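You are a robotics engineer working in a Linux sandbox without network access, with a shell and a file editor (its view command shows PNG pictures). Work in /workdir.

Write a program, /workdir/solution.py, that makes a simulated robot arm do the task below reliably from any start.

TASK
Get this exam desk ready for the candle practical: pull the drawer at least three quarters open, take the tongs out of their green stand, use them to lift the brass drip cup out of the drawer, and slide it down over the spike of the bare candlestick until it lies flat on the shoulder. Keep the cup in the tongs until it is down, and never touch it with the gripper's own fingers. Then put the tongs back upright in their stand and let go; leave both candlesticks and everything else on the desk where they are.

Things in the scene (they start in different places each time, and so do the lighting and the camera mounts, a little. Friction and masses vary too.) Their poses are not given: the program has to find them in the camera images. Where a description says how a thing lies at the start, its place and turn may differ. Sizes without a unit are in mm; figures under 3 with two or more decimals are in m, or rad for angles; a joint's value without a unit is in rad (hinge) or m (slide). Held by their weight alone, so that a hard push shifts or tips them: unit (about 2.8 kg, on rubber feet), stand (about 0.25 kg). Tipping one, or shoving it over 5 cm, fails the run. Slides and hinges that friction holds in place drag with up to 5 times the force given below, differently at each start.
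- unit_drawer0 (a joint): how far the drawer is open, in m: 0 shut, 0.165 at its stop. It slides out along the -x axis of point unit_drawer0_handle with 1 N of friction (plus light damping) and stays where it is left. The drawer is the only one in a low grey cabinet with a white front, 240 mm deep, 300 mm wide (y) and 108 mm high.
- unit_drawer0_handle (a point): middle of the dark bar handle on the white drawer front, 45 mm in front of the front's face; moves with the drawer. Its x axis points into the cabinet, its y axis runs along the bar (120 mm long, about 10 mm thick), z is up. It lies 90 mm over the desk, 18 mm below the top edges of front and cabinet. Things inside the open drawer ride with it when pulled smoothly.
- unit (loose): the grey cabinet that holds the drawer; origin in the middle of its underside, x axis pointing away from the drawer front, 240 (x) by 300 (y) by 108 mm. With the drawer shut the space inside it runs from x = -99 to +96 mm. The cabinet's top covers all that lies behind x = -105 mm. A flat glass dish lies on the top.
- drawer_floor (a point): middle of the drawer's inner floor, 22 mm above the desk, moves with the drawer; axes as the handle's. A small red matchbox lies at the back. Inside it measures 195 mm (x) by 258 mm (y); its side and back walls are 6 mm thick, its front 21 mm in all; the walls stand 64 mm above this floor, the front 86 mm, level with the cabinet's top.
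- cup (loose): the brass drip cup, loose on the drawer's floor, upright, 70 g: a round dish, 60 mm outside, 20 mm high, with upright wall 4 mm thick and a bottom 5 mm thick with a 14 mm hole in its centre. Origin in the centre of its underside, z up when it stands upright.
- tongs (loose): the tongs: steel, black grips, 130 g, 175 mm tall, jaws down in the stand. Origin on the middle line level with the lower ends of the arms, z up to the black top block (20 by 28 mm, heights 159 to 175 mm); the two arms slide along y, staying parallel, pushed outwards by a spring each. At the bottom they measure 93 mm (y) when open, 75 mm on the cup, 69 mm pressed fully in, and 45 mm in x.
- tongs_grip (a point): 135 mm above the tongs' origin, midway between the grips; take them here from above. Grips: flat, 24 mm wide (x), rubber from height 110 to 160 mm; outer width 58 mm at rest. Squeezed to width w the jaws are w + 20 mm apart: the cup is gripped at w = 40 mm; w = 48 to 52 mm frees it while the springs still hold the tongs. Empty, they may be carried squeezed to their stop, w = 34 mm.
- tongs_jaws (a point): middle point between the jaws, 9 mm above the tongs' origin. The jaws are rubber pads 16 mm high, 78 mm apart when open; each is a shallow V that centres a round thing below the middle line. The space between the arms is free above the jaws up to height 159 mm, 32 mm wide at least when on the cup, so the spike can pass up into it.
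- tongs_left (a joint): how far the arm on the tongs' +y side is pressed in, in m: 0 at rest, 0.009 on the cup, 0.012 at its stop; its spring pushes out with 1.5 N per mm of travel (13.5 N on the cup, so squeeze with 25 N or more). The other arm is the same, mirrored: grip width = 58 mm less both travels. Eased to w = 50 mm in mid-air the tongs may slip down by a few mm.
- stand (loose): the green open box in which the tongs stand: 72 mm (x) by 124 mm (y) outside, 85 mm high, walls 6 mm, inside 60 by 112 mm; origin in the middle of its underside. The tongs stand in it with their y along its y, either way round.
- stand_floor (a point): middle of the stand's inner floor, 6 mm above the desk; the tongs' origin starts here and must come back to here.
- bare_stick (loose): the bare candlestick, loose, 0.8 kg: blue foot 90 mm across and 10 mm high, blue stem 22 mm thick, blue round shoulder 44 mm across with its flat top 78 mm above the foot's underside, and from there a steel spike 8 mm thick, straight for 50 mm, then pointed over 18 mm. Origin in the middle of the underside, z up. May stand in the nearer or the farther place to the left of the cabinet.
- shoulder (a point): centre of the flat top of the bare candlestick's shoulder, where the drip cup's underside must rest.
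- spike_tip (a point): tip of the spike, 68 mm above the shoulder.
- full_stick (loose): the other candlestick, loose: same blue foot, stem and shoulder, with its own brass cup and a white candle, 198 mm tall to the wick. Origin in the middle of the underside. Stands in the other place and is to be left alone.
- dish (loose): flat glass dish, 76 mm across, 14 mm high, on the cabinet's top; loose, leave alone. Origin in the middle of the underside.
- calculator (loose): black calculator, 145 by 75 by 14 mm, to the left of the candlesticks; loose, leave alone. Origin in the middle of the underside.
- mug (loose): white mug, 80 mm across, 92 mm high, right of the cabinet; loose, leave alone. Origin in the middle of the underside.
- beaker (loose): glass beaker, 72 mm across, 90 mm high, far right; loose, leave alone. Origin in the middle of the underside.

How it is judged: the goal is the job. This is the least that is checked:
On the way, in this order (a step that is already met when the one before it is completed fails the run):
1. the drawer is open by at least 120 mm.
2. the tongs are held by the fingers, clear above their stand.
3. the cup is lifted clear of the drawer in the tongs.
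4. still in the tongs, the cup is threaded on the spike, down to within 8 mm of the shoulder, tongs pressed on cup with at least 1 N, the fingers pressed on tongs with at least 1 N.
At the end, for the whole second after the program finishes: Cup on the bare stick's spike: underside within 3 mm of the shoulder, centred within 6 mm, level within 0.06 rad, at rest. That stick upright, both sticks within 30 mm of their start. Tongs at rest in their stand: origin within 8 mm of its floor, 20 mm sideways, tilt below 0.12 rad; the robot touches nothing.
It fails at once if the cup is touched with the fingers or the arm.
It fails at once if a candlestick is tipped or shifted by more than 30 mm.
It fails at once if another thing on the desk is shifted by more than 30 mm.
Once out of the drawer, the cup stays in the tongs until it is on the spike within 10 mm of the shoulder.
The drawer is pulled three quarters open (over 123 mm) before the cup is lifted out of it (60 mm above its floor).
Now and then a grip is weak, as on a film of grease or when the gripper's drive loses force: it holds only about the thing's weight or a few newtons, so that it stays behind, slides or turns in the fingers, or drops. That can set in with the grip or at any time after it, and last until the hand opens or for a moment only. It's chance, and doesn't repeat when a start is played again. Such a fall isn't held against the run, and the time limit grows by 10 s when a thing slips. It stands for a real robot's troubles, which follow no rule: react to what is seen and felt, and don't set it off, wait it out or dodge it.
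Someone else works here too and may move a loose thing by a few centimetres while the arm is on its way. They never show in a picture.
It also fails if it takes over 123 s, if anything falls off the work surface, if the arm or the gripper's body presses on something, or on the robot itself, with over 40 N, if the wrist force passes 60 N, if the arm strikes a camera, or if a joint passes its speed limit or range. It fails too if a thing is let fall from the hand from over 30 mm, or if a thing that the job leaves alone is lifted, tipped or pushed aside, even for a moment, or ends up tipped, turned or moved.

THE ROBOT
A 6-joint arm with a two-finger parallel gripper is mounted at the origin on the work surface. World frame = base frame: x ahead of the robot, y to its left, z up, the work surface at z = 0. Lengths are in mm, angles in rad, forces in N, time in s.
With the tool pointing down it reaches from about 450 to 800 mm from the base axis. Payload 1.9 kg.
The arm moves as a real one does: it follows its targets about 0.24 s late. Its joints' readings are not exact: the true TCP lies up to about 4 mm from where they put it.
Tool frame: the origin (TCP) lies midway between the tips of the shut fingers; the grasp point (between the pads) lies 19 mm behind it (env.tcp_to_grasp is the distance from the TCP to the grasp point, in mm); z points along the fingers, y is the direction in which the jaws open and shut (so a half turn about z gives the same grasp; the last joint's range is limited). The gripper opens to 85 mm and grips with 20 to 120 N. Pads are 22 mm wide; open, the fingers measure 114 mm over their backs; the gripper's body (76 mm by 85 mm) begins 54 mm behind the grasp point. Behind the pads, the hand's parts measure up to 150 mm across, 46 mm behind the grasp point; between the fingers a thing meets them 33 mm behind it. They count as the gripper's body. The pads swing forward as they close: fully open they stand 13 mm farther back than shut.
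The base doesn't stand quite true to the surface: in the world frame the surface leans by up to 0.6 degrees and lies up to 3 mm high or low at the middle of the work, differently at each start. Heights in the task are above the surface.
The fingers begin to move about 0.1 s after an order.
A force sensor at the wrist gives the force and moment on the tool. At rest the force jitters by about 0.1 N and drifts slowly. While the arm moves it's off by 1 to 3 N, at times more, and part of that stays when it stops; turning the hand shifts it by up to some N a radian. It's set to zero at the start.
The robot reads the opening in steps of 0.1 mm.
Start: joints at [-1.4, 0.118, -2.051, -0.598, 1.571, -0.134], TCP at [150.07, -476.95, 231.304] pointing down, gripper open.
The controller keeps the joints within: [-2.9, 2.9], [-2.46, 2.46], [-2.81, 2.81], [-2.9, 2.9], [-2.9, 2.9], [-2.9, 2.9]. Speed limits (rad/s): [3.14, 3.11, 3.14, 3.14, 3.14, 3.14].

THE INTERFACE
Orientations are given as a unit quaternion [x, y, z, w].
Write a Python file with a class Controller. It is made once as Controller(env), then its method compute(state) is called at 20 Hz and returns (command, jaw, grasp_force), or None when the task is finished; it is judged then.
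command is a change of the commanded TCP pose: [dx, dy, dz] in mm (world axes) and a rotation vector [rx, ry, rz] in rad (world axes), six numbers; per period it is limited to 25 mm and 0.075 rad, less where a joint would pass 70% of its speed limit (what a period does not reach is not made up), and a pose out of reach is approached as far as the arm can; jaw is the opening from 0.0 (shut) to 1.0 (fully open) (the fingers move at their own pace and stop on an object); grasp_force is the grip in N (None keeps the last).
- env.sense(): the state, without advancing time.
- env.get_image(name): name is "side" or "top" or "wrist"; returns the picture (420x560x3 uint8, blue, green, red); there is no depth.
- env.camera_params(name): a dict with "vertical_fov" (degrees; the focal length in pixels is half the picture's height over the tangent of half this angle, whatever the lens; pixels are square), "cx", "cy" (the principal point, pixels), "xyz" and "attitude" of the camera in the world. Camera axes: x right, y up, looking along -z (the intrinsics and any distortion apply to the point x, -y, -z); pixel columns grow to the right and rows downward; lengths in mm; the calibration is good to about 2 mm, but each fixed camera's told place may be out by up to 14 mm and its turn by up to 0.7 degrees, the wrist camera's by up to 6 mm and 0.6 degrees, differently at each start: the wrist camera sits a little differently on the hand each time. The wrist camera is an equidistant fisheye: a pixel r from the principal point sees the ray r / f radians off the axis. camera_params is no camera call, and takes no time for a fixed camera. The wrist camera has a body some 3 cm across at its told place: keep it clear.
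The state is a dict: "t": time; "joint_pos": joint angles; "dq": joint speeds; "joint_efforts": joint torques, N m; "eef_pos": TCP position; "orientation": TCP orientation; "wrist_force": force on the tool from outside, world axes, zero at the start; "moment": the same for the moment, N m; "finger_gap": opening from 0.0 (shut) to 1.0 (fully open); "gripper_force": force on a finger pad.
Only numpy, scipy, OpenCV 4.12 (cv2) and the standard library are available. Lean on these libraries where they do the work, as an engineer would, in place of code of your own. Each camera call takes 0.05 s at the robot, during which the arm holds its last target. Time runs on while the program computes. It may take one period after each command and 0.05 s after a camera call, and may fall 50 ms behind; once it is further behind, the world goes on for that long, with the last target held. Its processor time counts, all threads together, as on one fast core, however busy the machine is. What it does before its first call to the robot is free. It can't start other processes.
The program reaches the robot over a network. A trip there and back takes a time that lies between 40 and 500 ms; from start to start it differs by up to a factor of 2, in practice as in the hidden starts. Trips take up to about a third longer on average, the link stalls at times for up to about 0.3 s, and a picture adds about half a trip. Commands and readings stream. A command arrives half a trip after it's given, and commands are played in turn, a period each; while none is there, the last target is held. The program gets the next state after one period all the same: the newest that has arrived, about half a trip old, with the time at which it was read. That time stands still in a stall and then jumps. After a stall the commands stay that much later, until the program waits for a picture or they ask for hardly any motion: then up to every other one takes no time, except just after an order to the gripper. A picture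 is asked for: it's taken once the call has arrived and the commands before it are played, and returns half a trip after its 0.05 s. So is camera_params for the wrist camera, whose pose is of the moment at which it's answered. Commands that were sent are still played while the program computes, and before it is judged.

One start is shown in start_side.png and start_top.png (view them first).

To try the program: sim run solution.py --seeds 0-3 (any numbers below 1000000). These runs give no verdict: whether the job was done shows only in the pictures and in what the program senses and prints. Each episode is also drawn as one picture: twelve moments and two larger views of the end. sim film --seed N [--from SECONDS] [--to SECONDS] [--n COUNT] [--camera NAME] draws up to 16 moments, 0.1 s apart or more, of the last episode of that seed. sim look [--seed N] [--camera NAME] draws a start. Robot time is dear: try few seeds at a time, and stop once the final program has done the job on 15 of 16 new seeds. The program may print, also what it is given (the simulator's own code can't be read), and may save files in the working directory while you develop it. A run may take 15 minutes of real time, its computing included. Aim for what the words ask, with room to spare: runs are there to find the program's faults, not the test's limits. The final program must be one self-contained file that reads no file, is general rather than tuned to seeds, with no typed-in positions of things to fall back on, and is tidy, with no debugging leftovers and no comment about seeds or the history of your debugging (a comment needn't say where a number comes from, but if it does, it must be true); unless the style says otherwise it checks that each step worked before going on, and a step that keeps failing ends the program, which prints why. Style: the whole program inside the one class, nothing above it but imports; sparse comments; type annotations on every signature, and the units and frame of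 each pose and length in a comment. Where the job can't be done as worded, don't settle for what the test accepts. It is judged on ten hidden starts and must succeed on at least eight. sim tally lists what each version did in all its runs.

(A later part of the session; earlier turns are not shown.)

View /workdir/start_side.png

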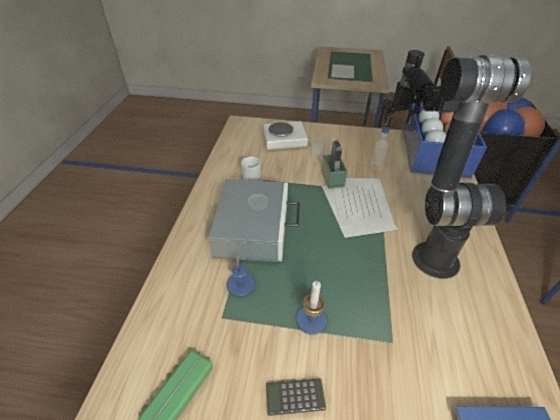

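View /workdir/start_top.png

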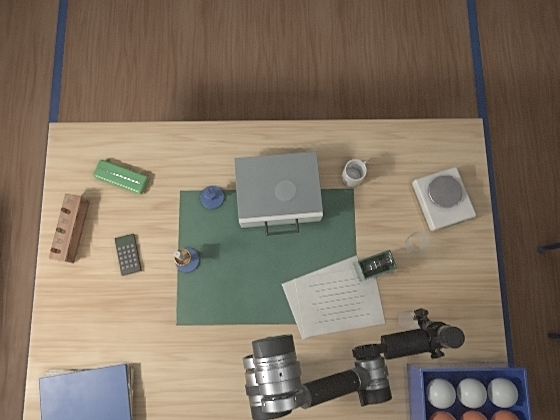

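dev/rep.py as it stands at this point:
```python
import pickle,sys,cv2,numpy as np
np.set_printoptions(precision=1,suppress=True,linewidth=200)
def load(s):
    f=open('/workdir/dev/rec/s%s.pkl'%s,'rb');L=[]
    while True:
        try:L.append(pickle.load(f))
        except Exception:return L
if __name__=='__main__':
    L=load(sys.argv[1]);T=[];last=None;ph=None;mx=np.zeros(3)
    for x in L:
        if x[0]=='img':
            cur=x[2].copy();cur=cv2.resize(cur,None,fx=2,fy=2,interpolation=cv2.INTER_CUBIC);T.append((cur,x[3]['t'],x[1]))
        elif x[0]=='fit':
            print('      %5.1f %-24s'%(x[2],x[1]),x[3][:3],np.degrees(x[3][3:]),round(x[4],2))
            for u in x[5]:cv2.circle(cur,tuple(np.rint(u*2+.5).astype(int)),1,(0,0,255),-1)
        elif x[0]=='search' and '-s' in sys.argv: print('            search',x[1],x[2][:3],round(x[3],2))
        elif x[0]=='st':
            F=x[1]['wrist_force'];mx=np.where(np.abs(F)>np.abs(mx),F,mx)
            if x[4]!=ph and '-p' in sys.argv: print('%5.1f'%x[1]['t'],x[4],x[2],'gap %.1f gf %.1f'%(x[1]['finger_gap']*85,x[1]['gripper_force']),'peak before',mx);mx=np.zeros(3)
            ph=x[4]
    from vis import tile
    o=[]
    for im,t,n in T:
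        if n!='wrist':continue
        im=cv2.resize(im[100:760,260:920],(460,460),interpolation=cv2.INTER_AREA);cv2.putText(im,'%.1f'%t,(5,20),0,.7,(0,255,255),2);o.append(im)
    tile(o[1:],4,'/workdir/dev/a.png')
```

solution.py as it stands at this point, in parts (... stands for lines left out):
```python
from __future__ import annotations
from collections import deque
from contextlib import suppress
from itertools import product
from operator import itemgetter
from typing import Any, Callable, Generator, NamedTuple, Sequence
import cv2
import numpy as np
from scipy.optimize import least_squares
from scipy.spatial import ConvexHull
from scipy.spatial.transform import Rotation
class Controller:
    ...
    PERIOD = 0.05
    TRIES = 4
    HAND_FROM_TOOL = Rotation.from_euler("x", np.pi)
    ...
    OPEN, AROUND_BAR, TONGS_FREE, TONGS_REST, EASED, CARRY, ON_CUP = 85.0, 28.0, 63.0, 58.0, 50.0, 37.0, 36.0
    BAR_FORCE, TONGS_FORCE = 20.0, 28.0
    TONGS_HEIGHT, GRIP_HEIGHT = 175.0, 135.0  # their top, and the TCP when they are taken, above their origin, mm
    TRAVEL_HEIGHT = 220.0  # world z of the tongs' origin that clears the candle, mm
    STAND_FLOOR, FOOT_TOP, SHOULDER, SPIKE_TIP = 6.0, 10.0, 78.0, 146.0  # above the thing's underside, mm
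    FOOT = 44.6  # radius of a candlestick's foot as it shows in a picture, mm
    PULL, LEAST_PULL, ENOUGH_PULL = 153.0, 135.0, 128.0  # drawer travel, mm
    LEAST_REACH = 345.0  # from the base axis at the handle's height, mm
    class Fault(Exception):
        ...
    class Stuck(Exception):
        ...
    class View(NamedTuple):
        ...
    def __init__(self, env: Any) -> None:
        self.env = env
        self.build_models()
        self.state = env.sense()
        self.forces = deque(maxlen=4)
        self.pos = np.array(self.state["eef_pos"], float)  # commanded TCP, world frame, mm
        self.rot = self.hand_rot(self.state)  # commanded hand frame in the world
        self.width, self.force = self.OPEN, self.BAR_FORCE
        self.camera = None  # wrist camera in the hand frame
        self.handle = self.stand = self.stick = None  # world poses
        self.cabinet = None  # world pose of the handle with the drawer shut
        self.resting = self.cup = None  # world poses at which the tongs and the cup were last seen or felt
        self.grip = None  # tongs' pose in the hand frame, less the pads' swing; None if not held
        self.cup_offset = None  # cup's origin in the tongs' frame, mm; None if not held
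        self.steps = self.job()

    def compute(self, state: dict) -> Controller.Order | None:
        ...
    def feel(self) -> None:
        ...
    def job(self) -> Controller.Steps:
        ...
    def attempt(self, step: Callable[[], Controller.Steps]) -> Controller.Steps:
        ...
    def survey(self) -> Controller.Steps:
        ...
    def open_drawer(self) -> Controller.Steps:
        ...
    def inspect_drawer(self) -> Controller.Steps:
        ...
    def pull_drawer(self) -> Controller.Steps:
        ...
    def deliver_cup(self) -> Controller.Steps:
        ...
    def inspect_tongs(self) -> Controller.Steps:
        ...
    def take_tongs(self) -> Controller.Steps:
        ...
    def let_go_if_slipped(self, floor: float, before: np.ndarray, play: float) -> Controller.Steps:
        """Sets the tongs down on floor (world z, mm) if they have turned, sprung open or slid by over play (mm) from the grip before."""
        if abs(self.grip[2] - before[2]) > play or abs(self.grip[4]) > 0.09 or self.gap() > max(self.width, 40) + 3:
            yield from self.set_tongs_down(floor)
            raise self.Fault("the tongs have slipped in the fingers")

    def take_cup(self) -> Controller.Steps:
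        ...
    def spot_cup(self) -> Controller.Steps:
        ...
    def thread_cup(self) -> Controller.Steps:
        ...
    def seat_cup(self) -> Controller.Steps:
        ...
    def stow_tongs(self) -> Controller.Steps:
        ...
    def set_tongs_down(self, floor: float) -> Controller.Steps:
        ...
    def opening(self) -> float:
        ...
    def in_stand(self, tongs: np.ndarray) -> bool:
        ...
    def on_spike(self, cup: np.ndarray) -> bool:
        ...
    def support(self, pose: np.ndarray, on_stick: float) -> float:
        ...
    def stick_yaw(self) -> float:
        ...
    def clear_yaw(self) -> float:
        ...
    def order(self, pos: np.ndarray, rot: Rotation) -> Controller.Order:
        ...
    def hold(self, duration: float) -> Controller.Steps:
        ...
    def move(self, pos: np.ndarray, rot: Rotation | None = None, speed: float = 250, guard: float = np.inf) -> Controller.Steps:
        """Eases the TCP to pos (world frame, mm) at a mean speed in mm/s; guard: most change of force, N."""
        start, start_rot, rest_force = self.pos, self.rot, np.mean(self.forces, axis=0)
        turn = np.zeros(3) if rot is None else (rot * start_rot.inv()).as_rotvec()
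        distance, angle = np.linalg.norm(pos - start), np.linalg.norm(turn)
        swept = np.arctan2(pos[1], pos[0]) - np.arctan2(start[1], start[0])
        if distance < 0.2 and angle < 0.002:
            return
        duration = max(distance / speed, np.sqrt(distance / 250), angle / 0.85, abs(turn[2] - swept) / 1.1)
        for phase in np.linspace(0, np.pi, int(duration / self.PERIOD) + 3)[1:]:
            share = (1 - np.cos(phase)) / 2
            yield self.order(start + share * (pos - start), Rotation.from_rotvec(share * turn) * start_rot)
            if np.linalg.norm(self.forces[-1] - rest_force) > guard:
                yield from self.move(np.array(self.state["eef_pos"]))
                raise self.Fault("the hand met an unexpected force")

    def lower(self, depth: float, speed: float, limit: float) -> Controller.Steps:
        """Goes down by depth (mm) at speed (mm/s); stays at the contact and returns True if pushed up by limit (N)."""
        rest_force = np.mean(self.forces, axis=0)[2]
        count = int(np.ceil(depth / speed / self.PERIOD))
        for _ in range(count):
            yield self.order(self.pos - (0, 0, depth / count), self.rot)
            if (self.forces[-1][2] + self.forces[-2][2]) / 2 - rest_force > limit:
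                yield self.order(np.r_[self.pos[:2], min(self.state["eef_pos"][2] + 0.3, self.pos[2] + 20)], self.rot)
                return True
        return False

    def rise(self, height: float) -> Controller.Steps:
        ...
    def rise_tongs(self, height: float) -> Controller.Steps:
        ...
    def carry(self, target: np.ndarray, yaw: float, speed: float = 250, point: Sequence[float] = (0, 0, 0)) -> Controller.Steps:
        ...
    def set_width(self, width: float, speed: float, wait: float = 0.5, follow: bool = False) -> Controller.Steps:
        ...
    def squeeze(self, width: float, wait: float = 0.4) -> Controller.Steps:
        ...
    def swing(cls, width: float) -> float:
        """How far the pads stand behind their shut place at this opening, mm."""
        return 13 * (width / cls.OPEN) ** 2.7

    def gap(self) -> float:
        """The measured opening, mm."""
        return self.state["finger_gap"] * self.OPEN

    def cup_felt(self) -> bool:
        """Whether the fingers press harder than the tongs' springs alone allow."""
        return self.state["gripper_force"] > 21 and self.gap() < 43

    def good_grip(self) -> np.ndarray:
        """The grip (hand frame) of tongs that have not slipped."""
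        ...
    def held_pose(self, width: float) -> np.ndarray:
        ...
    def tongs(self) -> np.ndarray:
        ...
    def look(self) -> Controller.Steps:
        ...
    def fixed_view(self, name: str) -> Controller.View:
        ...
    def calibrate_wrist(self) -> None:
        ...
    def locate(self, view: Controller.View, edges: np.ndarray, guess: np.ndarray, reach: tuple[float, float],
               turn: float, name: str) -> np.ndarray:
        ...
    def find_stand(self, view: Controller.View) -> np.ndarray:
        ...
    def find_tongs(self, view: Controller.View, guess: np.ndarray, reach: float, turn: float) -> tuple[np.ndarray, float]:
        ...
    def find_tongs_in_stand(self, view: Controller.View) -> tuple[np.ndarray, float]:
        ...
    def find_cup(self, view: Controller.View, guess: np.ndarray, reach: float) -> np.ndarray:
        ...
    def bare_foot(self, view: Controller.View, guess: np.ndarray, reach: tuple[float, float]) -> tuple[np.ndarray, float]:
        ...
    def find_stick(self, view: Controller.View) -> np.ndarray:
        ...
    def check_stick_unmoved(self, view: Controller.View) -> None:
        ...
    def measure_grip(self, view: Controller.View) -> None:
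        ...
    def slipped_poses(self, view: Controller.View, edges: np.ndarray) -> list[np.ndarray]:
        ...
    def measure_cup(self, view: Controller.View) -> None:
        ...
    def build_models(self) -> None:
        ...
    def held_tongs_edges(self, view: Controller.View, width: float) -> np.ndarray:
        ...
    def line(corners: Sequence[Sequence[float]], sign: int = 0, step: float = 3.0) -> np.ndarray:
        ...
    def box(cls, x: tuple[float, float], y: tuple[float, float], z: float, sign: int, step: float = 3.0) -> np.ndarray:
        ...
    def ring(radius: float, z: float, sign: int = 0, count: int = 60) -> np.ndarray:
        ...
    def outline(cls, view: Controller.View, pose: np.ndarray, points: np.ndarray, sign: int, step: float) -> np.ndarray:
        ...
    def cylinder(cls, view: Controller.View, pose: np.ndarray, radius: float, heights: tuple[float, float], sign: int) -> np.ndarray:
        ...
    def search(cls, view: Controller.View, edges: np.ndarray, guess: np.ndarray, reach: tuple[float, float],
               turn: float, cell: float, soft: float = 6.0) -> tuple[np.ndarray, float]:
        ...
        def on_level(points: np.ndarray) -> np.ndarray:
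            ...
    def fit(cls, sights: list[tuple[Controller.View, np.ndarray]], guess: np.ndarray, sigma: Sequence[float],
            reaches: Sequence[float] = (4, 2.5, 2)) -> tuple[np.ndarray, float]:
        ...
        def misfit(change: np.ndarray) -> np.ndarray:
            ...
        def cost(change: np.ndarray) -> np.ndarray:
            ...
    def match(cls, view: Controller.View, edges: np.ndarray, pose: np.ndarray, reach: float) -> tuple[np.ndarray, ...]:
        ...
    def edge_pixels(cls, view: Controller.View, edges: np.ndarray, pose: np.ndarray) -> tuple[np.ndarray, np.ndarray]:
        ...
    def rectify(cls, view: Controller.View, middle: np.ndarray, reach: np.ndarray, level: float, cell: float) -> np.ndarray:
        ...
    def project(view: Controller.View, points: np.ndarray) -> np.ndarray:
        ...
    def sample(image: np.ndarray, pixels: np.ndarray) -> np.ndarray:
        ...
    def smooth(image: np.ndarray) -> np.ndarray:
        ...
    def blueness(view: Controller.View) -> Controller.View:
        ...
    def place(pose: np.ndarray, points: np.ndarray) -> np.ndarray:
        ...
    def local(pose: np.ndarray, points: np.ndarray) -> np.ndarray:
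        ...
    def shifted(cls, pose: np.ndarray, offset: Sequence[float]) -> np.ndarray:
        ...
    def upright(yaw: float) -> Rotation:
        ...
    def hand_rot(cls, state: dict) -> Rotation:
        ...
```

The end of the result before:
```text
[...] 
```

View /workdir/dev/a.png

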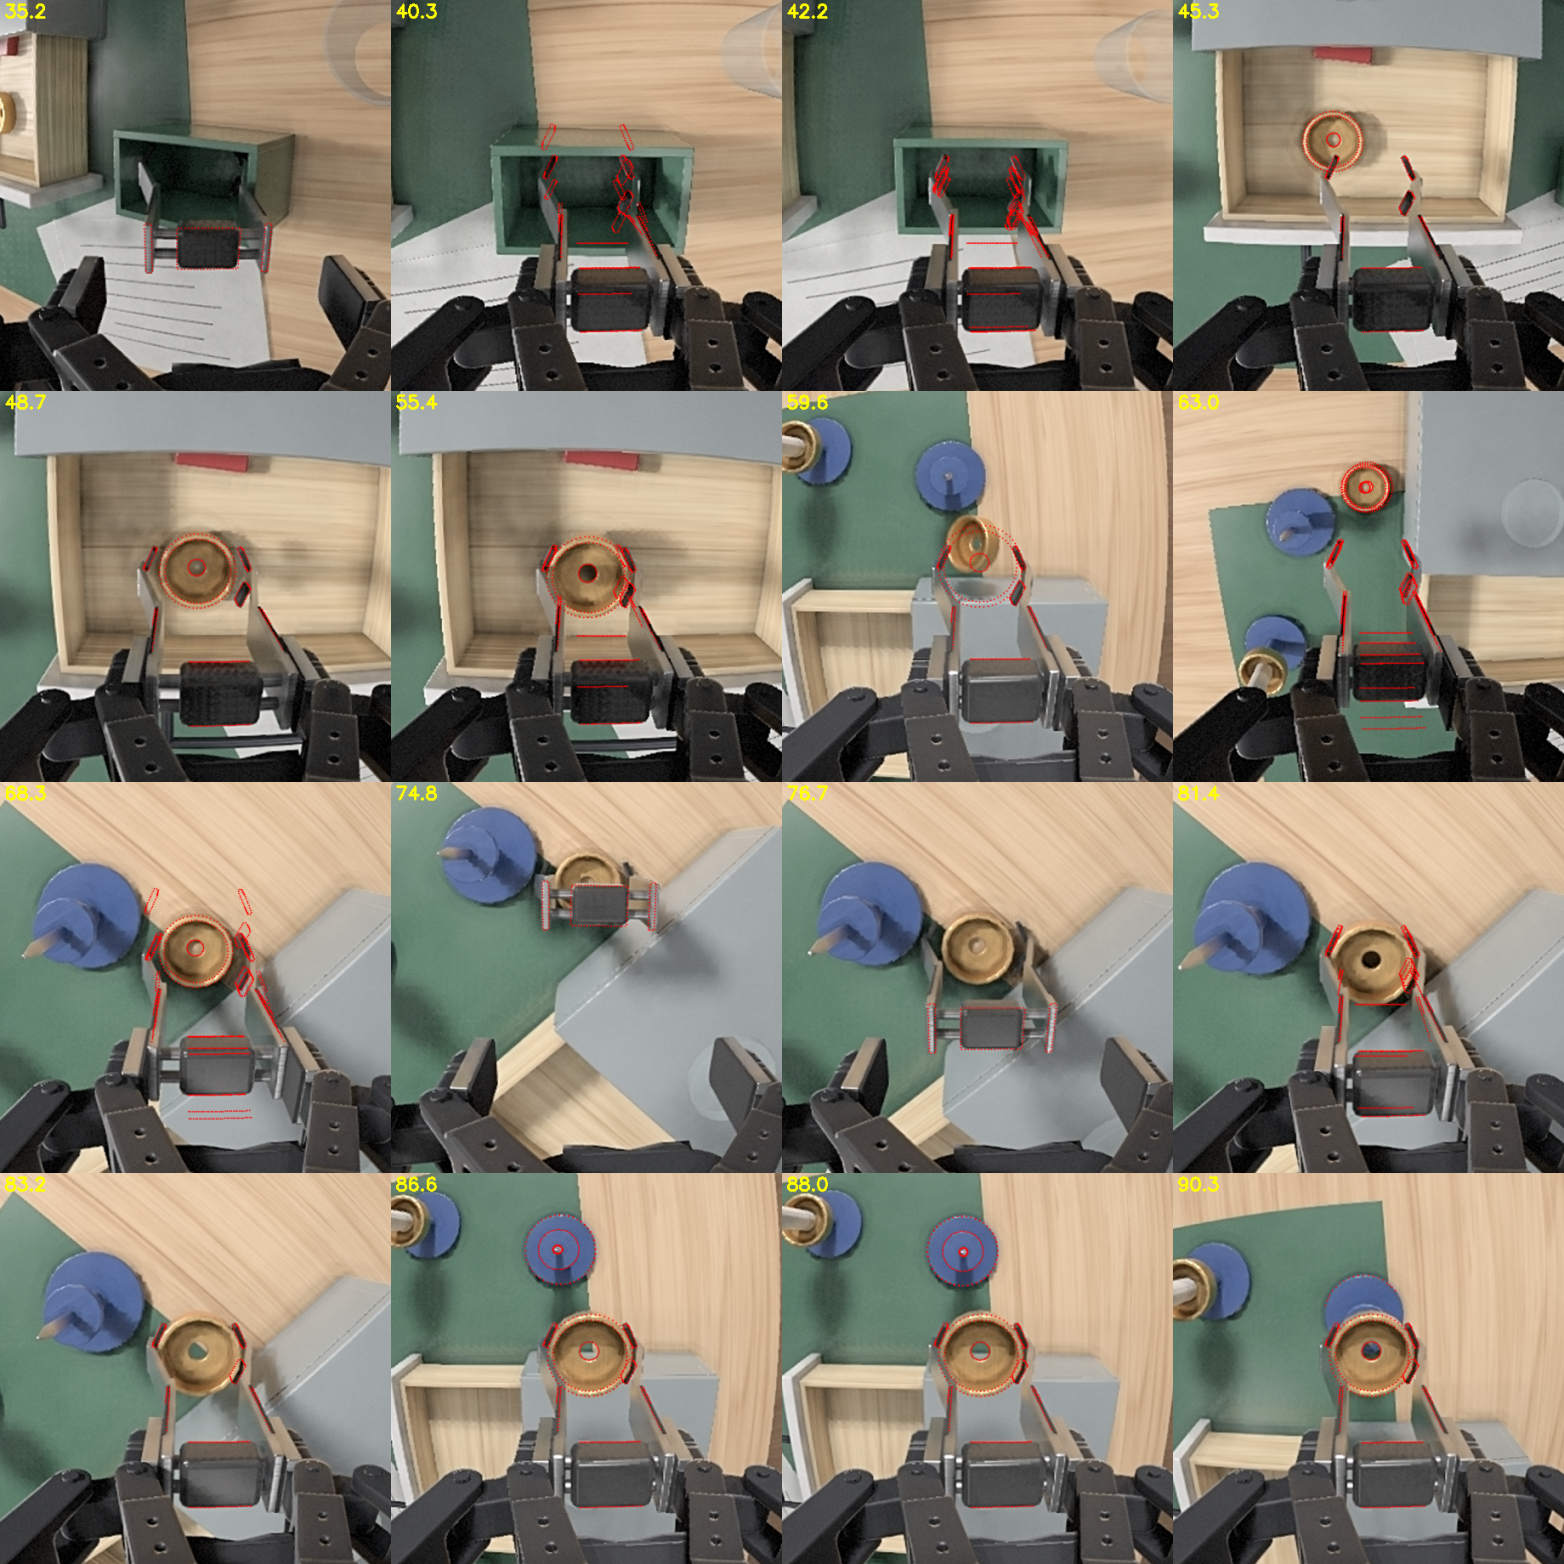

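```bash
cd /workdir; cat > dev/chat.py <<'E'
from rep import *
for s in sys.argv[1:]:
    L=load(s);S=[x for x in L if x[0]=='st'];G={}
    for x in L:
        if x[0]=='fit' and x[1]=='measure_grip' and x[4]>G.get(x[2],(0,0))[1]:G[x[2]]=(x[3],x[4])
    seg=[];
    for x in S:
        if not seg or seg[-1][0]!=x[3]:seg.append((x[3],[]))
        seg[-1][1].append(x[1])
    o=[]
    for w,v in seg:
        if w in (36,37,50) and len(v)>25:
            v=v[12:];F=np.array([a['wrist_force'] for a in v]);q=np.array([a['dq'][5] for a in v]);d=np.abs(np.diff(F,2,axis=0)).max(1)
            g=[G[t][0] for t in G if v[0]['t']-1<t<v[-1]['t']+1]
            o.append('w%d n%.1f/%.1f'%(w,np.median(d),np.percentile(d,85))+(' (%.1f,%.0f)'%(g[0][0]+150*g[0][4],g[0][2]) if g else ''))
    print(s,' | '.join(o))
E
python3 dev/chat.py 0 1 2 3 4 5 6 7 8 9 10 11 12
```

```text
0 w37 n1.1/2.3 (-1.6,-137) | w50 n0.5/0.8 (-2.3,-137) | w36 n0.8/1.7 (-0.8,-136) | w37 n1.5/2.4 (-1.8,-137)
1 w37 n1.6/2.6 (-1.8,-139) | w50 n0.6/1.1 (-2.0,-137) | w36 n0.7/1.3 (-2.2,-136) | w37 n0.7/1.3 (-2.2,-140) | w36 n0.7/1.5 (-2.2,-140) | w37 n1.6/2.5 (-1.5,-139)
2 w37 n0.7/1.5 (-0.8,-138) | w37 n0.9/1.7 (-0.4,-139) | w50 n0.6/0.8 (-0.9,-138) | w36 n6.6/10.1 (-0.9,-139) | w37 n3.3/4.8 (-0.3,-139) | w50 n0.6/0.9 (-0.7,-151) | w37 n0.7/1.8 (0.9,-136) | w36 n0.7/1.4 (0.9,-136) | w37 n1.3/2.4 (1.3,-136)
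3 w37 n1.8/3.0 (-0.9,-138) | w50 n0.6/1.5 (-1.1,-136) | w37 n0.7/1.3 (-1.2,-148) | w50 n0.5/0.9 (-1.3,-147) | w37 n0.9/2.4 (-0.5,-139) | w36 n0.8/1.7 (-0.2,-138) | w37 n1.0/2.0 (-0.1,-138)
4 w37 n1.5/3.2 (-0.1,-137)
5 w37 n0.6/1.6 | w37 n0.6/1.4 (-0.1,-137) | w37 n0.9/1.9 (-0.4,-138) | w50 n0.5/0.8 (-1.2,-138) | w36 n0.9/1.8 (-0.8,-138) | w37 n1.0/1.6 (-0.9,-138) | w50 n0.5/0.8 (-1.2,-137) | w36 n0.5/1.1 (-0.7,-138) | w37 n0.9/2.3 (-0.4,-137)
6 w37 n1.5/3.0 (-0.3,-139) | w50 n0.4/0.8 (-0.7,-137) | w36 n0.7/1.6 (-0.8,-138) | w37 n0.8/2.2 (-0.3,-138) | w37 n0.7/1.3 (-1.5,-144)
7 w37 n1.1/1.9 (2.4,-138) | w50 n0.5/0.7 (1.9,-137) | w36 n0.6/1.6 (1.8,-138) | w37 n1.0/2.0 (2.0,-138)
8 w37 n2.0/3.2 (-0.9,-138) | w50 n0.8/1.5 (-1.2,-137) | w36 n0.7/1.7 (-1.5,-139) | w37 n1.6/3.0 (-1.0,-138)
9 w37 n1.9/3.5 (-0.6,-138) | w50 n0.8/1.3 (-1.0,-137) | w36 n0.8/1.8 (-1.1,-139) | w37 n1.5/2.7 (-0.6,-138)
10 w37 n1.9/2.8 (-1.4,-138) | w50 n0.5/0.9 (-1.8,-136) | w36 n0.7/1.7 (-2.0,-138) | w37 n1.3/2.4 (-1.6,-137)
11 w37 n1.4/2.3 (-0.3,-137) | w50 n0.7/1.1 (-0.6,-136) | w36 n0.7/1.6 (-0.9,-138) | w37 n1.1/1.9 (-0.4,-137)
12 w37 n1.8/3.1 (-1.3,-138) | w50 n0.7/1.0 (-1.6,-137) | w36 n0.8/1.8 (-1.7,-138) | w37 n1.0/2.1 (-1.4,-137)
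```

```bash
cd /workdir; python3 - <<'E'
import sys;sys.path.insert(0,'dev')
from rep import *
for s in range(13):
    L=load(s);F=[];o=[];seen=set()
    for x in L:
        if x[0]=='st':F.append(x[1]['wrist_force']);w=x[3]
        if x[0]=='fit' and x[1]=='measure_grip' and x[2] not in seen:
            seen.add(x[2]);o.append('%d:%.1f'%(w,np.std(np.diff(np.array(F[-16:]),axis=0),axis=0).max()))
    print(s,*o)
E
```

```text
0 37:1.7 37:1.1 50:0.2 36:0.4 36:1.2 36:0.4 36:1.0 37:1.0 37:0.9
1 37:1.2 37:1.1 37:1.4 50:0.4 36:0.4 37:1.4 37:0.5 36:1.1 36:0.4 36:0.8 36:0.7 37:0.8
2 37:1.4 37:0.7 37:0.5 37:0.9 50:0.4 36:3.3 36:2.7 37:2.6 50:0.6 37:1.8 37:0.4 36:0.7 36:0.3 36:0.6 36:0.6 37:0.7
3 37:1.7 37:1.0 37:1.2 50:0.4 37:0.5 50:0.2 37:1.7 37:0.5 36:1.0 36:0.4 36:0.7 36:0.5 37:0.7
4 37:1.6
5 37:1.3 37:0.5 37:1.6 37:0.4 37:0.8 50:0.3 36:0.4 36:0.9 36:1.1 36:2.1 37:0.6 50:0.3 36:1.4 36:1.0 37:0.7
6 37:1.7 37:0.9 37:1.1 50:0.3 36:0.4 36:1.3 36:0.8 36:0.7 37:1.1 37:0.7 37:0.6 37:0.4
7 37:1.6 37:1.1 50:0.3 36:0.4 36:1.0 36:0.7 37:0.8
8 37:1.8 37:1.7 50:0.5 36:0.3 36:1.3 36:0.4 36:0.8 37:1.0
9 37:1.4 37:1.9 50:0.4 36:0.4 36:0.9 36:0.6 36:0.7 37:1.0
10 37:1.9 37:1.2 50:0.5 36:0.5 36:1.1 36:0.8 37:1.0
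11 37:1.5 37:1.4 50:0.4 36:0.4 36:0.8 36:0.4 36:0.7 37:0.8
12 37:1.7 37:1.0 50:0.4 36:1.0 36:1.2 36:0.5 36:0.8 37:0.6
```

```bash
cd /workdir; python3 - <<'E'
s=open('solution.py').read()
def rep(a,b):
    global s
    assert a in s,a
    s=s.replace(a,b)
rep("self.forces = deque(maxlen=4)","self.forces = deque(maxlen=16)  # latest wrist forces, world axes, N")
rep("self.pos, self.rot, np.mean(self.forces, axis=0)","self.pos, self.rot, self.mean_force(4)")
rep("rest_force = np.mean(self.forces, axis=0)[2]","rest_force = self.mean_force(4)[2]")
rep("(self.forces[-1][2] + self.forces[-2][2]) / 2 - rest_force","self.mean_force(2)[2] - rest_force")
rep("""    def cup_felt(self)""","""    def mean_force(self, count: int) -> np.ndarray:
        \"\"\"Of the latest count readings: world axes, N.\"\"\"
        return np.mean(list(self.forces)[-count:], axis=0)

    def cup_felt(self)""")
rep("""        \"\"\"Sets the tongs down on floor (world z, mm) if they have turned, sprung open or slid by over play (mm) from the grip before.\"\"\"
        if abs(self.grip[2] - before[2]) > play or abs(self.grip[4]) > 0.09 or self.gap() > max(self.width, 40) + 3:
            yield from self.set_tongs_down(floor)
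            raise self.Fault("the tongs have slipped in the fingers")
""","""        \"\"\"Sets badly held tongs down on floor (world z, mm); they may be play (mm) from the grip before.\"\"\"
        slid, turned = abs(self.grip[2] - before[2]) > play, abs(self.grip[4]) > 0.09
        sprung_open = self.gap() > max(self.width, 40) + 3
        # Rattling tongs let the cup creep out of the jaws.
        rattling = self.cup_offset is not None and np.diff(self.forces, axis=0).std(0).max() > 2
        if slid or turned or sprung_open or rattling:
            yield from self.set_tongs_down(floor)
            raise self.Fault("the tongs are not held firmly")
""")
open('solution.py','w').write(s)
E
sed -n 1,620p solution.py; awk 'length>130' solution.py | wc -l; wc -l solution.py
```

```text
from __future__ import annotations

from collections import deque
from contextlib import suppress
from itertools import product
from operator import itemgetter
from typing import Any, Callable, Generator, NamedTuple, Sequence

import cv2
import numpy as np
from scipy.optimize import least_squares
from scipy.spatial import ConvexHull
from scipy.spatial.transform import Rotation


class Controller:
    """Opens the drawer, carries the drip cup to the bare candlestick in the tongs, and stows them.

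    Everywhere lengths are in mm, angles in rad, forces in N and times in s.
    World frame: the robot's base frame.
    Hand frame: origin at the TCP, x towards the wrist camera, z from the fingers to the wrist.
    A pose is [x, y, z, roll, pitch, yaw], in the world frame unless its comment says otherwise.
    An edge model has rows [point, tangent, sign] in the thing's own frame; sign is +1 where the
    picture is brighter to the right of the tangent, -1 where it is darker, and 0 if unknown.
    """

    Order = tuple[np.ndarray, float, float]
    Steps = Generator[Order, None, Any]

    PERIOD = 0.05
    TRIES = 4
    HAND_FROM_TOOL = Rotation.from_euler("x", np.pi)

    # Finger openings, mm. The tongs are never driven onto their stop at 34.
    OPEN, AROUND_BAR, TONGS_FREE, TONGS_REST, EASED, CARRY, ON_CUP = 85.0, 28.0, 63.0, 58.0, 50.0, 37.0, 36.0
    BAR_FORCE, TONGS_FORCE = 20.0, 28.0

    TONGS_HEIGHT, GRIP_HEIGHT = 175.0, 135.0  # their top, and the TCP when they are taken, above their origin, mm
    TRAVEL_HEIGHT = 220.0  # world z of the tongs' origin that clears the candle, mm
    STAND_FLOOR, FOOT_TOP, SHOULDER, SPIKE_TIP = 6.0, 10.0, 78.0, 146.0  # above the thing's underside, mm
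    FOOT = 44.6  # radius of a candlestick's foot as it shows in a picture, mm
    PULL, LEAST_PULL, ENOUGH_PULL = 153.0, 135.0, 128.0  # drawer travel, mm
    LEAST_REACH = 345.0  # from the base axis at the handle's height, mm

    class Fault(Exception):
        """A step did not work; it may be tried again."""

    class Stuck(Exception):
        """The job cannot go on."""

    class View(NamedTuple):
        image: np.ndarray
        pos: np.ndarray  # camera centre in the world or hand frame, mm
        rot: np.ndarray  # camera axes as columns, in the same frame
        focal: float  # pixels
        centre: np.ndarray  # pixels
        fisheye: bool

    def __init__(self, env: Any) -> None:
        self.env = env
        self.build_models()
        self.state = env.sense()
        self.forces = deque(maxlen=16)  # latest wrist forces, world axes, N
        self.pos = np.array(self.state["eef_pos"], float)  # commanded TCP, world frame, mm
        self.rot = self.hand_rot(self.state)  # commanded hand frame in the world
        self.width, self.force = self.OPEN, self.BAR_FORCE
        self.camera = None  # wrist camera in the hand frame
        self.handle = self.stand = self.stick = None  # world poses
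        self.cabinet = None  # world pose of the handle with the drawer shut
        self.resting = self.cup = None  # world poses at which the tongs and the cup were last seen or felt
        self.grip = None  # tongs' pose in the hand frame, less the pads' swing; None if not held
        self.cup_offset = None  # cup's origin in the tongs' frame, mm; None if not held
        self.steps = self.job()

    def compute(self, state: dict) -> Controller.Order | None:
        self.state = state
        self.forces.append(np.asarray(state["wrist_force"]))
        self.feel()
        try:
            return next(self.steps, None)
        except self.Stuck as why:
            print(f"Giving up: {why}")
            return None

    def feel(self) -> None:
        """Notes where the held things last pressed on the fingers, in case they are lost."""
        below = np.r_[self.state["eef_pos"][:2], 0, 0, 0, self.hand_rot(self.state).as_euler("xyz")[2]]
        if self.grip is not None and self.state["gripper_force"] > 1:
            self.resting = below
        if self.cup_offset is not None and self.cup_felt() and not self.on_spike(self.cup):
            self.cup = np.r_[below[:2], self.cup[2:]]

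    # ---------------------------------------------------------------- the job

    def job(self) -> Controller.Steps:
        for step in (self.survey, self.open_drawer, self.deliver_cup, self.stow_tongs):
            yield from self.attempt(step)
        print("Done: the cup lies on the shoulder and the tongs are in their stand.")

    def attempt(self, step: Callable[[], Controller.Steps]) -> Controller.Steps:
        for _ in range(self.TRIES):
            try:
                return (yield from step())
            except self.Fault as fault:
                why = f"{step.__name__}: {fault}"
                print(f"{self.state['t']:.1f} s, {why}")
        raise self.Stuck(f"it keeps failing in {why}")

    def survey(self) -> Controller.Steps:
        yield from self.hold(0.05)
        self.calibrate_wrist()
        view = self.fixed_view("top")
        ahead = np.array([550.0, 0, 0, 0, 0, 0])  # middle of the arm's workspace
        unit, unit_score = self.search(view, self.unit_edges, ahead, (300, 400), 0.6, 6, 3)
        self.stick, stick_score = self.bare_foot(view, ahead, (330, 600))
        # The handle would pass for the stand's dark opening, so it is painted out.
        handle = self.place(unit, np.array([(-190, -90, 90), (-60, -90, 90), (-60, 90, 90), (-190, 90, 90)]))
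        cv2.fillConvexPoly(view.image, np.int32(self.project(view, handle)), (128, 128, 128))
        self.stand, stand_score = self.search(view, self.stand_edges, ahead, (300, 600), np.pi / 2, 4, 3)
        if min(unit_score, stand_score, stick_score) < 0.45:
            raise self.Fault("the top camera does not show the cabinet, the stand and the bare stick")
        self.handle = self.shifted(unit, (-165, 0, 90))
        self.resting = self.shifted(self.stand, (0, 0, self.STAND_FLOOR))

    def open_drawer(self) -> Controller.Steps:
        yield from self.inspect_drawer()
        if self.opening() < self.ENOUGH_PULL:
            yield from self.pull_drawer()
            yield from self.inspect_drawer()
        if self.opening() < self.ENOUGH_PULL:
            raise self.Fault(f"the drawer is only {self.opening():.0f} mm open")

    def inspect_drawer(self) -> Controller.Steps:
        yield from self.rise(150)
        self.width = self.OPEN
        eye = self.shifted(self.handle, (-5, 0, 125) if self.cabinet is None else (65, 0, 165))
        yield from self.move(eye[:3], self.upright(eye[5]))
        view = yield from self.look()
        self.handle = self.locate(view, self.handle_edges, self.handle, (170, 80), 0.12, "the handle")
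        if self.cabinet is None:
            self.cabinet = self.handle
        else:
            self.cabinet = self.locate(view, self.cabinet_edges, self.cabinet, (50, 50), 0.08, "the cabinet")

    def pull_drawer(self) -> Controller.Steps:
        # A little short of the bar, so that closing draws the drawer out and does not ram it.
        grasp = self.shifted(self.handle, (-3, 0, -11))
        travels = np.arange(self.LEAST_PULL, self.PULL + 1) - self.opening()
        radii = np.array([np.hypot(*self.shifted(grasp, (-travel, 0, 0))[:2]) for travel in travels])
        travel = travels[radii >= self.LEAST_REACH].max(initial=travels[0])
        self.width, self.force = self.AROUND_BAR, self.BAR_FORCE
        yield from self.move(grasp[:3] + (0, 0, 36), self.upright(grasp[5] - np.pi / 2), 150)
        seen, _ = self.search((yield from self.look()), self.handle_edges, self.handle, (60, 4), 0, 1.5)
        if abs(self.local(self.handle, seen[:3])[0]) > 7:
            if self.opening() < 1:
                self.cabinet = None
            raise self.Fault("the cabinet has been moved")
        if (yield from self.lower(36, 30, 6)):
            raise self.Fault("the fingers struck something on the way to the handle")
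        yield from self.hold(0.3)
        yield from self.set_width(0, 60)
        try:
            if not 5 < self.gap() < 16:
                raise self.Fault("the fingers did not close on the handle")
            yield from self.move(self.shifted(grasp, (-travel, 0, 0))[:3], speed=60, guard=30)
            self.handle = self.shifted(self.handle, (-travel, 0, 0))
            yield from self.hold(0.5)
        except self.Fault:
            yield from self.set_width(self.AROUND_BAR, 100)
            raise
        yield from self.set_width(self.AROUND_BAR, 100)

    def deliver_cup(self) -> Controller.Steps:
        if self.grip is None:
            yield from self.attempt(self.take_tongs)
        if self.cup_offset is None:
            yield from self.take_cup()
        if not self.on_spike(self.cup):
            yield from self.thread_cup()
        yield from self.seat_cup()

    def inspect_tongs(self) -> Controller.Steps:
        """With the hand empty: updates the pose of the standing tongs, and of the stand if they are in it."""
        in_stand = self.in_stand(self.resting)
        level = self.stand[2] + self.STAND_FLOOR if in_stand else self.support(self.resting, self.FOOT_TOP)
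        expected = np.r_[self.resting[:2], level, 0, 0, self.resting[5]]
        yield from self.rise(level + 220)
        self.width = self.OPEN
        for _ in range(3):
            yield from self.move(self.shifted(expected, (-55, 0, 220))[:3], self.upright(expected[5]))
            view = yield from self.look()
            if in_stand:
                self.stand = self.find_stand(view)
                tongs, score = self.find_tongs_in_stand(view)
            else:
                tongs, score = self.find_tongs(view, expected, 60, 0.6)
            if np.hypot(*((self.stand if in_stand else tongs) - expected)[:2]) < 25:
                break
            expected = np.r_[tongs[:2], level, 0, 0, tongs[5]]
        if score < 0.36:
            raise self.Fault("the tongs are not to be seen standing; they may have fallen over")
        self.resting = tongs

    def take_tongs(self) -> Controller.Steps:
        yield from self.inspect_tongs()
        tongs = self.resting
        base = self.shifted(self.stand, (0, 0, self.STAND_FLOOR)) if tongs[3:5].any() else tongs
        yield from self.move(self.shifted(tongs, (0, 0, self.GRIP_HEIGHT + 50))[:3], Rotation.from_euler("xyz", tongs[3:]), 120)
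        seen, _ = self.find_tongs((yield from self.look()), tongs, 45, 0)
        if np.linalg.norm(seen - tongs) > 9:
            raise self.Fault("the tongs have been moved")
        yield from self.move(self.shifted(tongs, (0, 0, self.GRIP_HEIGHT))[:3], speed=55, guard=10)
        yield from self.hold(0.3)
        self.force = self.TONGS_FORCE
        yield from self.set_width(self.TONGS_FREE, 200, 0.1)
        yield from self.set_width(self.TONGS_REST, 20, 0)
        self.grip = self.good_grip()
        yield from self.squeeze(self.CARRY)
        for lift, play in ((22, 7), (62, 3)):
            before = self.grip
            yield from self.carry(base[:3] + (0, 0, lift), base[5], 70)
            self.measure_grip((yield from self.look()))
            yield from self.let_go_if_slipped(base[2], before, play)
        if self.cup_felt():  # they had been left standing around the cup
            self.cup_offset = np.zeros(3)
            yield from self.squeeze(self.ON_CUP)

    def let_go_if_slipped(self, floor: float, before: np.ndarray, play: float) -> Controller.Steps:
        """Sets badly held tongs down on floor (world z, mm); they may be play (mm) from the grip before."""
        slid, turned = abs(self.grip[2] - before[2]) > play, abs(self.grip[4]) > 0.09
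        sprung_open = self.gap() > max(self.width, 40) + 3
        # Rattling tongs let the cup creep out of the jaws.
        rattling = self.cup_offset is not None and np.diff(self.forces, axis=0).std(0).max() > 2
        if slid or turned or sprung_open or rattling:
            yield from self.set_tongs_down(floor)
            raise self.Fault("the tongs are not held firmly")

    def take_cup(self) -> Controller.Steps:
        yield from self.spot_cup()
        on_spike = self.on_spike(self.cup)
        yaw = self.stick_yaw() if on_spike else self.clear_yaw()
        for _ in range(3):
            yield from self.carry(np.r_[self.cup[:2], self.tongs()[2]], yaw)
            yield from self.carry(self.cup[:3] + (0, 0, 30), yaw, 100)
            yield from self.squeeze(self.EASED)
            view = yield from self.look()
            self.measure_grip(view)
            expected, self.cup = self.cup, self.find_cup(view, self.cup, 50)
            if np.hypot(*(self.cup - expected)[:2]) < 8:
                break
        floor = self.support(self.cup, self.FOOT_TOP)
        yield from self.carry(np.r_[self.cup[:2], min(self.tongs()[2], self.cup[2] + 27)], yaw, 30)
        if not on_spike:
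            yield from self.let_go_if_slipped(floor, self.good_grip(), 9)
        if (yield from self.lower(self.tongs()[2] - self.cup[2] - 7, 15, 3)):
            raise self.Fault("the jaws came down on the cup")
        if on_spike:
            yield from self.move(self.pos - (0, 0, 4.5))
        else:
            if (yield from self.lower(18, 5, 2.5)):
                if self.tongs()[2] - self.cup[2] > 11:
                    raise self.Fault("the jaws came down on the cup")
                self.cup[2] = self.tongs()[2]
            yield from self.move(self.pos + (0, 0, self.cup[2] + 2.5 - self.tongs()[2]))
        yield from self.squeeze(self.ON_CUP)
        self.cup_offset = np.array([0, 0, -2.5])
        yield from self.move(self.pos + (0, 0, 7 if on_spike else 20), speed=50)
        view = yield from self.look()
        self.measure_grip(view)
        yield from self.let_go_if_slipped(floor, self.good_grip(), 9)
        self.measure_cup(view)

    def spot_cup(self) -> Controller.Steps:
        """Finds the cup from above: in the drawer, or near where it was last felt in the jaws."""
        in_drawer = self.shifted(self.handle, (140, 0, -68))
        expected = in_drawer if self.cup is None else np.r_[self.cup[:2], in_drawer[2:]]
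        near_sticks = max(self.local(self.handle, point)[1] for point in (self.pos, expected[:3])) > 110
        height = self.TRAVEL_HEIGHT if near_sticks else in_drawer[2] + 113
        yield from self.rise_tongs(height)
        yield from self.squeeze(self.CARRY)
        for back in (30, 100, -50):
            yield from self.carry(np.r_[self.shifted(expected, (-back, 0, 0))[:2], height], expected[5])
            view = yield from self.look()
            self.measure_grip(view)
            for level in (in_drawer[2], self.handle[2] - 90, self.handle[2] + 18, self.stick[2] + self.SHOULDER):
                with suppress(self.Fault):
                    cup = self.find_cup(view, np.r_[expected[:2], level, expected[3:]], 110 if self.cup is None else 180)
                    if abs(self.support(cup, self.SHOULDER) - level) < 1:
                        self.cup = cup
                        return
< truncated lines 291-379 >
...      return self.local(self.handle, self.cabinet[:3])[0]

    def in_stand(self, tongs: np.ndarray) -> bool:
        """Whether tongs at this world pose are in or right above the stand."""
        return np.hypot(*(tongs - self.stand)[:2]) < 45

    def on_spike(self, cup: np.ndarray) -> bool:
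        """Whether a cup at this world pose lies on the bare stick's shoulder."""
        return np.linalg.norm(self.local(self.stick, cup[:3]) - (0, 0, self.SHOULDER)) < 7

    def support(self, pose: np.ndarray, on_stick: float) -> float:
        """World z (mm) of what a thing at this world pose stands on; on_stick is its height (mm) on the bare stick."""
        x, y, _ = self.local(self.handle, pose[:3])
        if np.hypot(*(pose - self.stick)[:2]) < 20:
            return self.stick[2] + on_stick
        if abs(y) > 150 or not 45 < x < 285 + self.opening():
            return self.handle[2] - 90
        return self.handle[2] + (18 if x > 60 + self.opening() else -68)

    def stick_yaw(self) -> float:
        """The world yaw that turns the tongs' narrow side to the cabinet beside the stick."""
        return self.handle[5] + np.pi / 2

    def clear_yaw(self) -> float:
        """The world yaw nearest to the drawer's at which the eased tongs on the cup clear the drawer's walls."""
        # Footprint in the tongs' frame, mm.
        corners = np.array([(x * a, y * b, 0) for x, y in ((12, 43), (23, 34)) for a in (1, -1) for b in (1, -1)])
        clearances = {}
        for turn in (0, 0.4, -0.4, 0.8, -0.8, 1.2, -1.2, np.pi / 2):
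            x, y, _ = self.local(self.handle, self.place(np.r_[self.cup[:5], self.handle[5] + turn], corners)).T
            inside = min(x.min() - 66, 60 + self.opening() - x.max(), 129 - np.abs(y).max())
            outside = np.maximum(-5 - x, np.abs(y) - 150).min()
            clearances[turn] = min(max(inside, outside), 6)
        return self.handle[5] + max(clearances, key=clearances.get)

    # ---------------------------------------------------------------- motion

    def order(self, pos: np.ndarray, rot: Rotation) -> Controller.Order:
        """pos: TCP in the world frame, mm; rot: the hand frame in the world."""
        change = np.r_[pos - self.pos, (rot * self.rot.inv()).as_rotvec()]
        self.pos, self.rot = pos, rot
        return change, self.width / self.OPEN, self.force

    def hold(self, duration: float) -> Controller.Steps:
        for _ in range(round(duration / self.PERIOD)):
            yield self.order(self.pos, self.rot)

    def move(self, pos: np.ndarray, rot: Rotation | None = None, speed: float = 250, guard: float = np.inf) -> Controller.Steps:
        """Eases the TCP to pos (world frame, mm) at a mean speed in mm/s; guard: most change of force, N."""
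        start, start_rot, rest_force = self.pos, self.rot, self.mean_force(4)
        turn = np.zeros(3) if rot is None else (rot * start_rot.inv()).as_rotvec()
        distance, angle = np.linalg.norm(pos - start), np.linalg.norm(turn)
        swept = np.arctan2(pos[1], pos[0]) - np.arctan2(start[1], start[0])
        if distance < 0.2 and angle < 0.002:
            return
        duration = max(distance / speed, np.sqrt(distance / 250), angle / 0.85, abs(turn[2] - swept) / 1.1)
        for phase in np.linspace(0, np.pi, int(duration / self.PERIOD) + 3)[1:]:
            share = (1 - np.cos(phase)) / 2
            yield self.order(start + share * (pos - start), Rotation.from_rotvec(share * turn) * start_rot)
            if np.linalg.norm(self.forces[-1] - rest_force) > guard:
                yield from self.move(np.array(self.state["eef_pos"]))
                raise self.Fault("the hand met an unexpected force")

    def lower(self, depth: float, speed: float, limit: float) -> Controller.Steps:
        """Goes down by depth (mm) at speed (mm/s); stays at the contact and returns True if pushed up by limit (N)."""
        rest_force = self.mean_force(4)[2]
        count = int(np.ceil(depth / speed / self.PERIOD))
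        for _ in range(count):
            yield self.order(self.pos - (0, 0, depth / count), self.rot)
            if self.mean_force(2)[2] - rest_force > limit:
                yield self.order(np.r_[self.pos[:2], min(self.state["eef_pos"][2] + 0.3, self.pos[2] + 20)], self.rot)
                return True
        return False

    def rise(self, height: float) -> Controller.Steps:
        """Straight up until the TCP is at least at this world z, mm."""
        yield from self.move(np.r_[self.pos[:2], max(self.pos[2], height)], speed=170)

    def rise_tongs(self, height: float) -> Controller.Steps:
        """Straight up until the tongs' origin is at least at this world z, mm."""
        yield from self.rise(self.pos[2] + height - self.tongs()[2])

    def carry(self, target: np.ndarray, yaw: float, speed: float = 250, point: Sequence[float] = (0, 0, 0)) -> Controller.Steps:
        """Holds the tongs upright at a world yaw with their point (tongs' frame, mm) at target (world frame, mm)."""
        held = self.held_pose(self.width)
        rot = self.upright(yaw) * Rotation.from_euler("xyz", held[3:]).inv()
        yield from self.move(target - rot.apply(self.place(held, np.array(point))), rot, speed)

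    def set_width(self, width: float, speed: float, wait: float = 0.5, follow: bool = False) -> Controller.Steps:
        """Ramps the opening to width (mm) at speed (mm/s); follow keeps the pads' height as they swing."""
        while self.width != width:
            before = self.width
            self.width = float(np.clip(width, before - speed * self.PERIOD, before + speed * self.PERIOD))
            yield self.order(self.pos + (0, 0, follow * (self.swing(before) - self.swing(self.width))), self.rot)
        yield from self.hold(wait)

    def squeeze(self, width: float, wait: float = 0.4) -> Controller.Steps:
        if width != self.width:
            yield from self.set_width(width, 20, wait, True)

    @classmethod
    def swing(cls, width: float) -> float:
        """How far the pads stand behind their shut place at this opening, mm."""
        return 13 * (width / cls.OPEN) ** 2.7

    def gap(self) -> float:
        """The measured opening, mm."""
        return self.state["finger_gap"] * self.OPEN

    def mean_force(self, count: int) -> np.ndarray:
        """Of the latest count readings: world axes, N."""
        return np.mean(list(self.forces)[-count:], axis=0)

    def cup_felt(self) -> bool:
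        """Whether the fingers press harder than the tongs' springs alone allow."""
        return self.state["gripper_force"] > 21 and self.gap() < 43

    def good_grip(self) -> np.ndarray:
        """The grip (hand frame) of tongs that have not slipped."""
        return np.array([0, 0, -self.GRIP_HEIGHT - self.swing(self.TONGS_REST), 0, 0, 0])

    def held_pose(self, width: float) -> np.ndarray:
        """The tongs' pose in the hand frame at this opening (mm)."""
        return self.grip + (0, 0, self.swing(width), 0, 0, 0)

    def tongs(self) -> np.ndarray:
        """The held tongs' world pose at the commanded hand pose."""
        held = self.held_pose(self.width)
        return np.r_[self.pos + self.rot.apply(held[:3]), (self.rot * Rotation.from_euler("xyz", held[3:])).as_euler("xyz")]

    # ---------------------------------------------------------------- finding things

    def look(self) -> Controller.Steps:
        """Returns a wrist view in the world frame, taken once the arm has come to rest."""
        yield from self.hold(0.45)
        for _ in range(3):
            image = self.env.get_image("wrist")
            self.state = self.env.sense()
            if np.abs(self.state["dq"]).max() < 0.03 or np.linalg.norm(self.state["eef_pos"] - self.pos) < 1.5:
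                break
            yield from self.hold(0.2)
        pos, rot = np.array(self.state["eef_pos"]), self.hand_rot(self.state)
        if np.linalg.norm(pos - self.pos) > 4 or (rot * self.rot.inv()).magnitude() > 0.02:
            self.pos, self.rot = pos, rot  # the controller dropped part of a command
        return self.camera._replace(image=self.smooth(image), pos=pos + rot.apply(self.camera.pos),
                                    rot=rot.as_matrix() @ self.camera.rot)

    def fixed_view(self, name: str) -> Controller.View:
        """A view in the world frame with the camera where it is told to be."""
        told, image = self.env.camera_params(name), self.env.get_image(name)
        focal = len(image) / 2 / np.tan(np.radians(told["vertical_fov"]) / 2)
        return self.View(self.smooth(image), np.array(told["xyz"]), Rotation.from_quat(told["attitude"]).as_matrix(),
                         focal, np.array([told["cx"], told["cy"]]), name == "wrist")

    def calibrate_wrist(self) -> None:
        """Corrects the wrist camera's place on the hand by where it sees the open pads."""
        view = self.fixed_view("wrist")
        state = self.env.sense()
        rot = self.hand_rot(state).as_matrix()
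        view = view._replace(image=cv2.morphologyEx(view.image, cv2.MORPH_CLOSE, np.ones((5, 5))),
                             pos=(view.pos - state["eef_pos"]) @ rot, rot=rot.T @ view.rot)
        guess, _ = self.search(view, self.pad_edges, np.zeros(6), (10, 10), 0, 0.7, 15)
        pads, quality = self.fit([(view, self.pad_edges)], guess, (5, 5, 5, 0, 0, 0.002), (9, 4, 2))
        if quality < 0.5:
            raise self.Fault("the wrist camera does not show the finger pads")
        self.camera = view._replace(pos=self.local(pads, view.pos), rot=self.upright(-pads[5]).as_matrix() @ view.rot)

    def locate(self, view: Controller.View, edges: np.ndarray, guess: np.ndarray, reach: tuple[float, float],
               turn: float, name: str) -> np.ndarray:
        """The world pose of an upright thing within reach (world x and y, mm) and turn of guess."""
        pose, _ = self.search(view, edges, guess, reach, turn, 2)
        pose, _ = self.search(view, edges, pose, (9, 9), min(turn, 0.04), 1, 3)
        pose, quality = self.fit([(view, edges)], pose, (10, 10, 3, 0, 0, 0.05))
        if quality < 0.4:
            raise self.Fault(f"{name} is not to be seen")
        return pose

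    def find_stand(self, view: Controller.View) -> np.ndarray:
        """The stand's world pose. Its edges also match one wall's thickness aside, where the rim is less even."""
        rough = self.locate(view, self.stand_edges, self.stand, (80, 80), 0.35, "the stand")
        best, best_score = rough, -1.0
        for shift in ((0, 0, 0), (6, 0, 0), (-6, 0, 0), (0, 6, 0), (0, -6, 0)):
            pose, quality = self.fit([(view, self.stand_edges)], self.shifted(rough, shift), (10, 10, 1, 0, 0, 0.02), (3, 2))
            rim = self.sample(view.image, self.project(view, self.place(pose, self.stand_rim))[None])[0]
            evenness = np.mean(np.abs(rim / (np.median(rim, axis=0) + 1) - 1).max(1) < 0.12)
            if quality + evenness > best_score:
                best, best_score = pose, quality + evenness
        return best

    def find_tongs(self, view: Controller.View, guess: np.ndarray, reach: float, turn: float) -> tuple[np.ndarray, float]:
        """World pose and score of tongs that lean like guess, by their top within reach (mm) and turn of it."""
        top, edges = self.shifted(guess, (0, 0, self.TONGS_HEIGHT)), self.tongs_top_edges
        sideways, sigma = self.local(top, view.pos)[1], (3, 3, 0, 0, 0, turn / 20)
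        if abs(sideways) > 60:  # a grip's face is in sight
            side, sigma = int(np.sign(sideways)), (5, 5, 5, 0.08, 0.02, 0.02)
            corners = [(x, side * 29, z) for x, z in ((12, -15), (12, -65), (-12, -65), (-12, -15), (12, -15))]
            edges = np.vstack([edges, self.line(corners[::side], 0, 1.5), self.line(corners[3:][::side], 1, 0.7)])
        top, score = self.search(view, edges, top, (reach, reach), turn, 0.7)
        top, _ = self.fit([(view, edges)], top, sigma, (6, 3, 2))
        return self.shifted(top, (0, 0, -self.TONGS_HEIGHT)), score

    def find_tongs_in_stand(self, view: Controller.View) -> tuple[np.ndarray, float]:
        """World pose and score of the tongs: upright, or else leaning on a wall of the stand."""
        seat = self.shifted(self.stand, (0, 0, self.STAND_FLOOR))
        found = [self.find_tongs(view, seat, 12, 0)]
        if found[0][1] < 0.43:
            # From smaller leans than these they fall back upright.
            leans = [*product(np.arange(0.36, 0.7, 0.04), (-0.08, 0, 0.08)), *product([0], np.arange(0.14, 0.4, 0.06))]
            for roll, pitch in np.vstack([leans, np.negative(leans)]):
                raised = 46 * abs(np.sin(roll)) + 20 * abs(np.sin(pitch))  # they stand on a corner, mm
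                found.append(self.find_tongs(view, seat + (0, 0, raised, roll, pitch, 0), 11, 0))
        return max(found, key=itemgetter(1))

    def find_cup(self, view: Controller.View, guess: np.ndarray, reach: float) -> np.ndarray:
        """The world pose of the upright cup at the height of guess, within reach of it (mm)."""
        pose, _ = self.search(view, self.cup_edges, guess, (reach, reach), 0, 1.2)
        pose, quality = self.fit([(view, self.cup_edges)], pose, (5, 5, 0, 0, 0, 0), (3, 2))
        if quality < 0.45:
            raise self.Fault("the cup is not to be seen")
        return pose

    def bare_foot(self, view: Controller.View, guess: np.ndarray, reach: tuple[float, float]) -> tuple[np.ndarray, float]:
        """The world pose and score of the fullest blue disc of a foot's size; a cup and candle hide part of one."""
        cell, half = 3.0, 21  # mm, cells
        blue = self.rectify(self.blueness(view), guess[:2], np.add(reach, half * cell), guess[2] + 15, cell) > 12
        radius = np.hypot(*np.mgrid[-half:half + 1, -half:half + 1]) * cell
        disc, around = radius < 42, (radius > 52) & (radius < 63)
        template = disc / disc.sum() - around / around.sum()
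        scores = cv2.matchTemplate(np.float32(blue), np.float32(template), cv2.TM_CCORR)
        _, score, _, at = cv2.minMaxLoc(scores)
        return np.r_[guess[:2] + (np.array(at) - np.array(scores.shape[::-1]) // 2) * cell, guess[2], 0, 0, 0], score

    def find_stick(self, view: Controller.View) -> np.ndarray:
        """The bare stick's world pose, from a view that looks nearly straight down its spike."""
        guess, _ = self.search(self.blueness(view), self.ring(self.FOOT, 10, -1), self.stick, (70, 70), 0, 2)
        blue = self.blueness(view)
        foot = self.cylinder(view, guess, self.FOOT, (0, 10), -1)
        guess, quality = self.fit([(blue, foot)], guess, (10, 10, 3, 0, 0, 0))
        shoulder = self.sample(blue.image, self.project(view, self.place(guess, self.ring(15, self.SHOULDER)[:, :3]))[None])
        if quality < 0.4 or np.median(shoulder) < 8:
            raise self.Fault("the bare candlestick is not to be seen")
        spike = self.cylinder(view, guess, 4, (self.SHOULDER, self.SHOULDER + 50), 1)
3
875 solution.py
```

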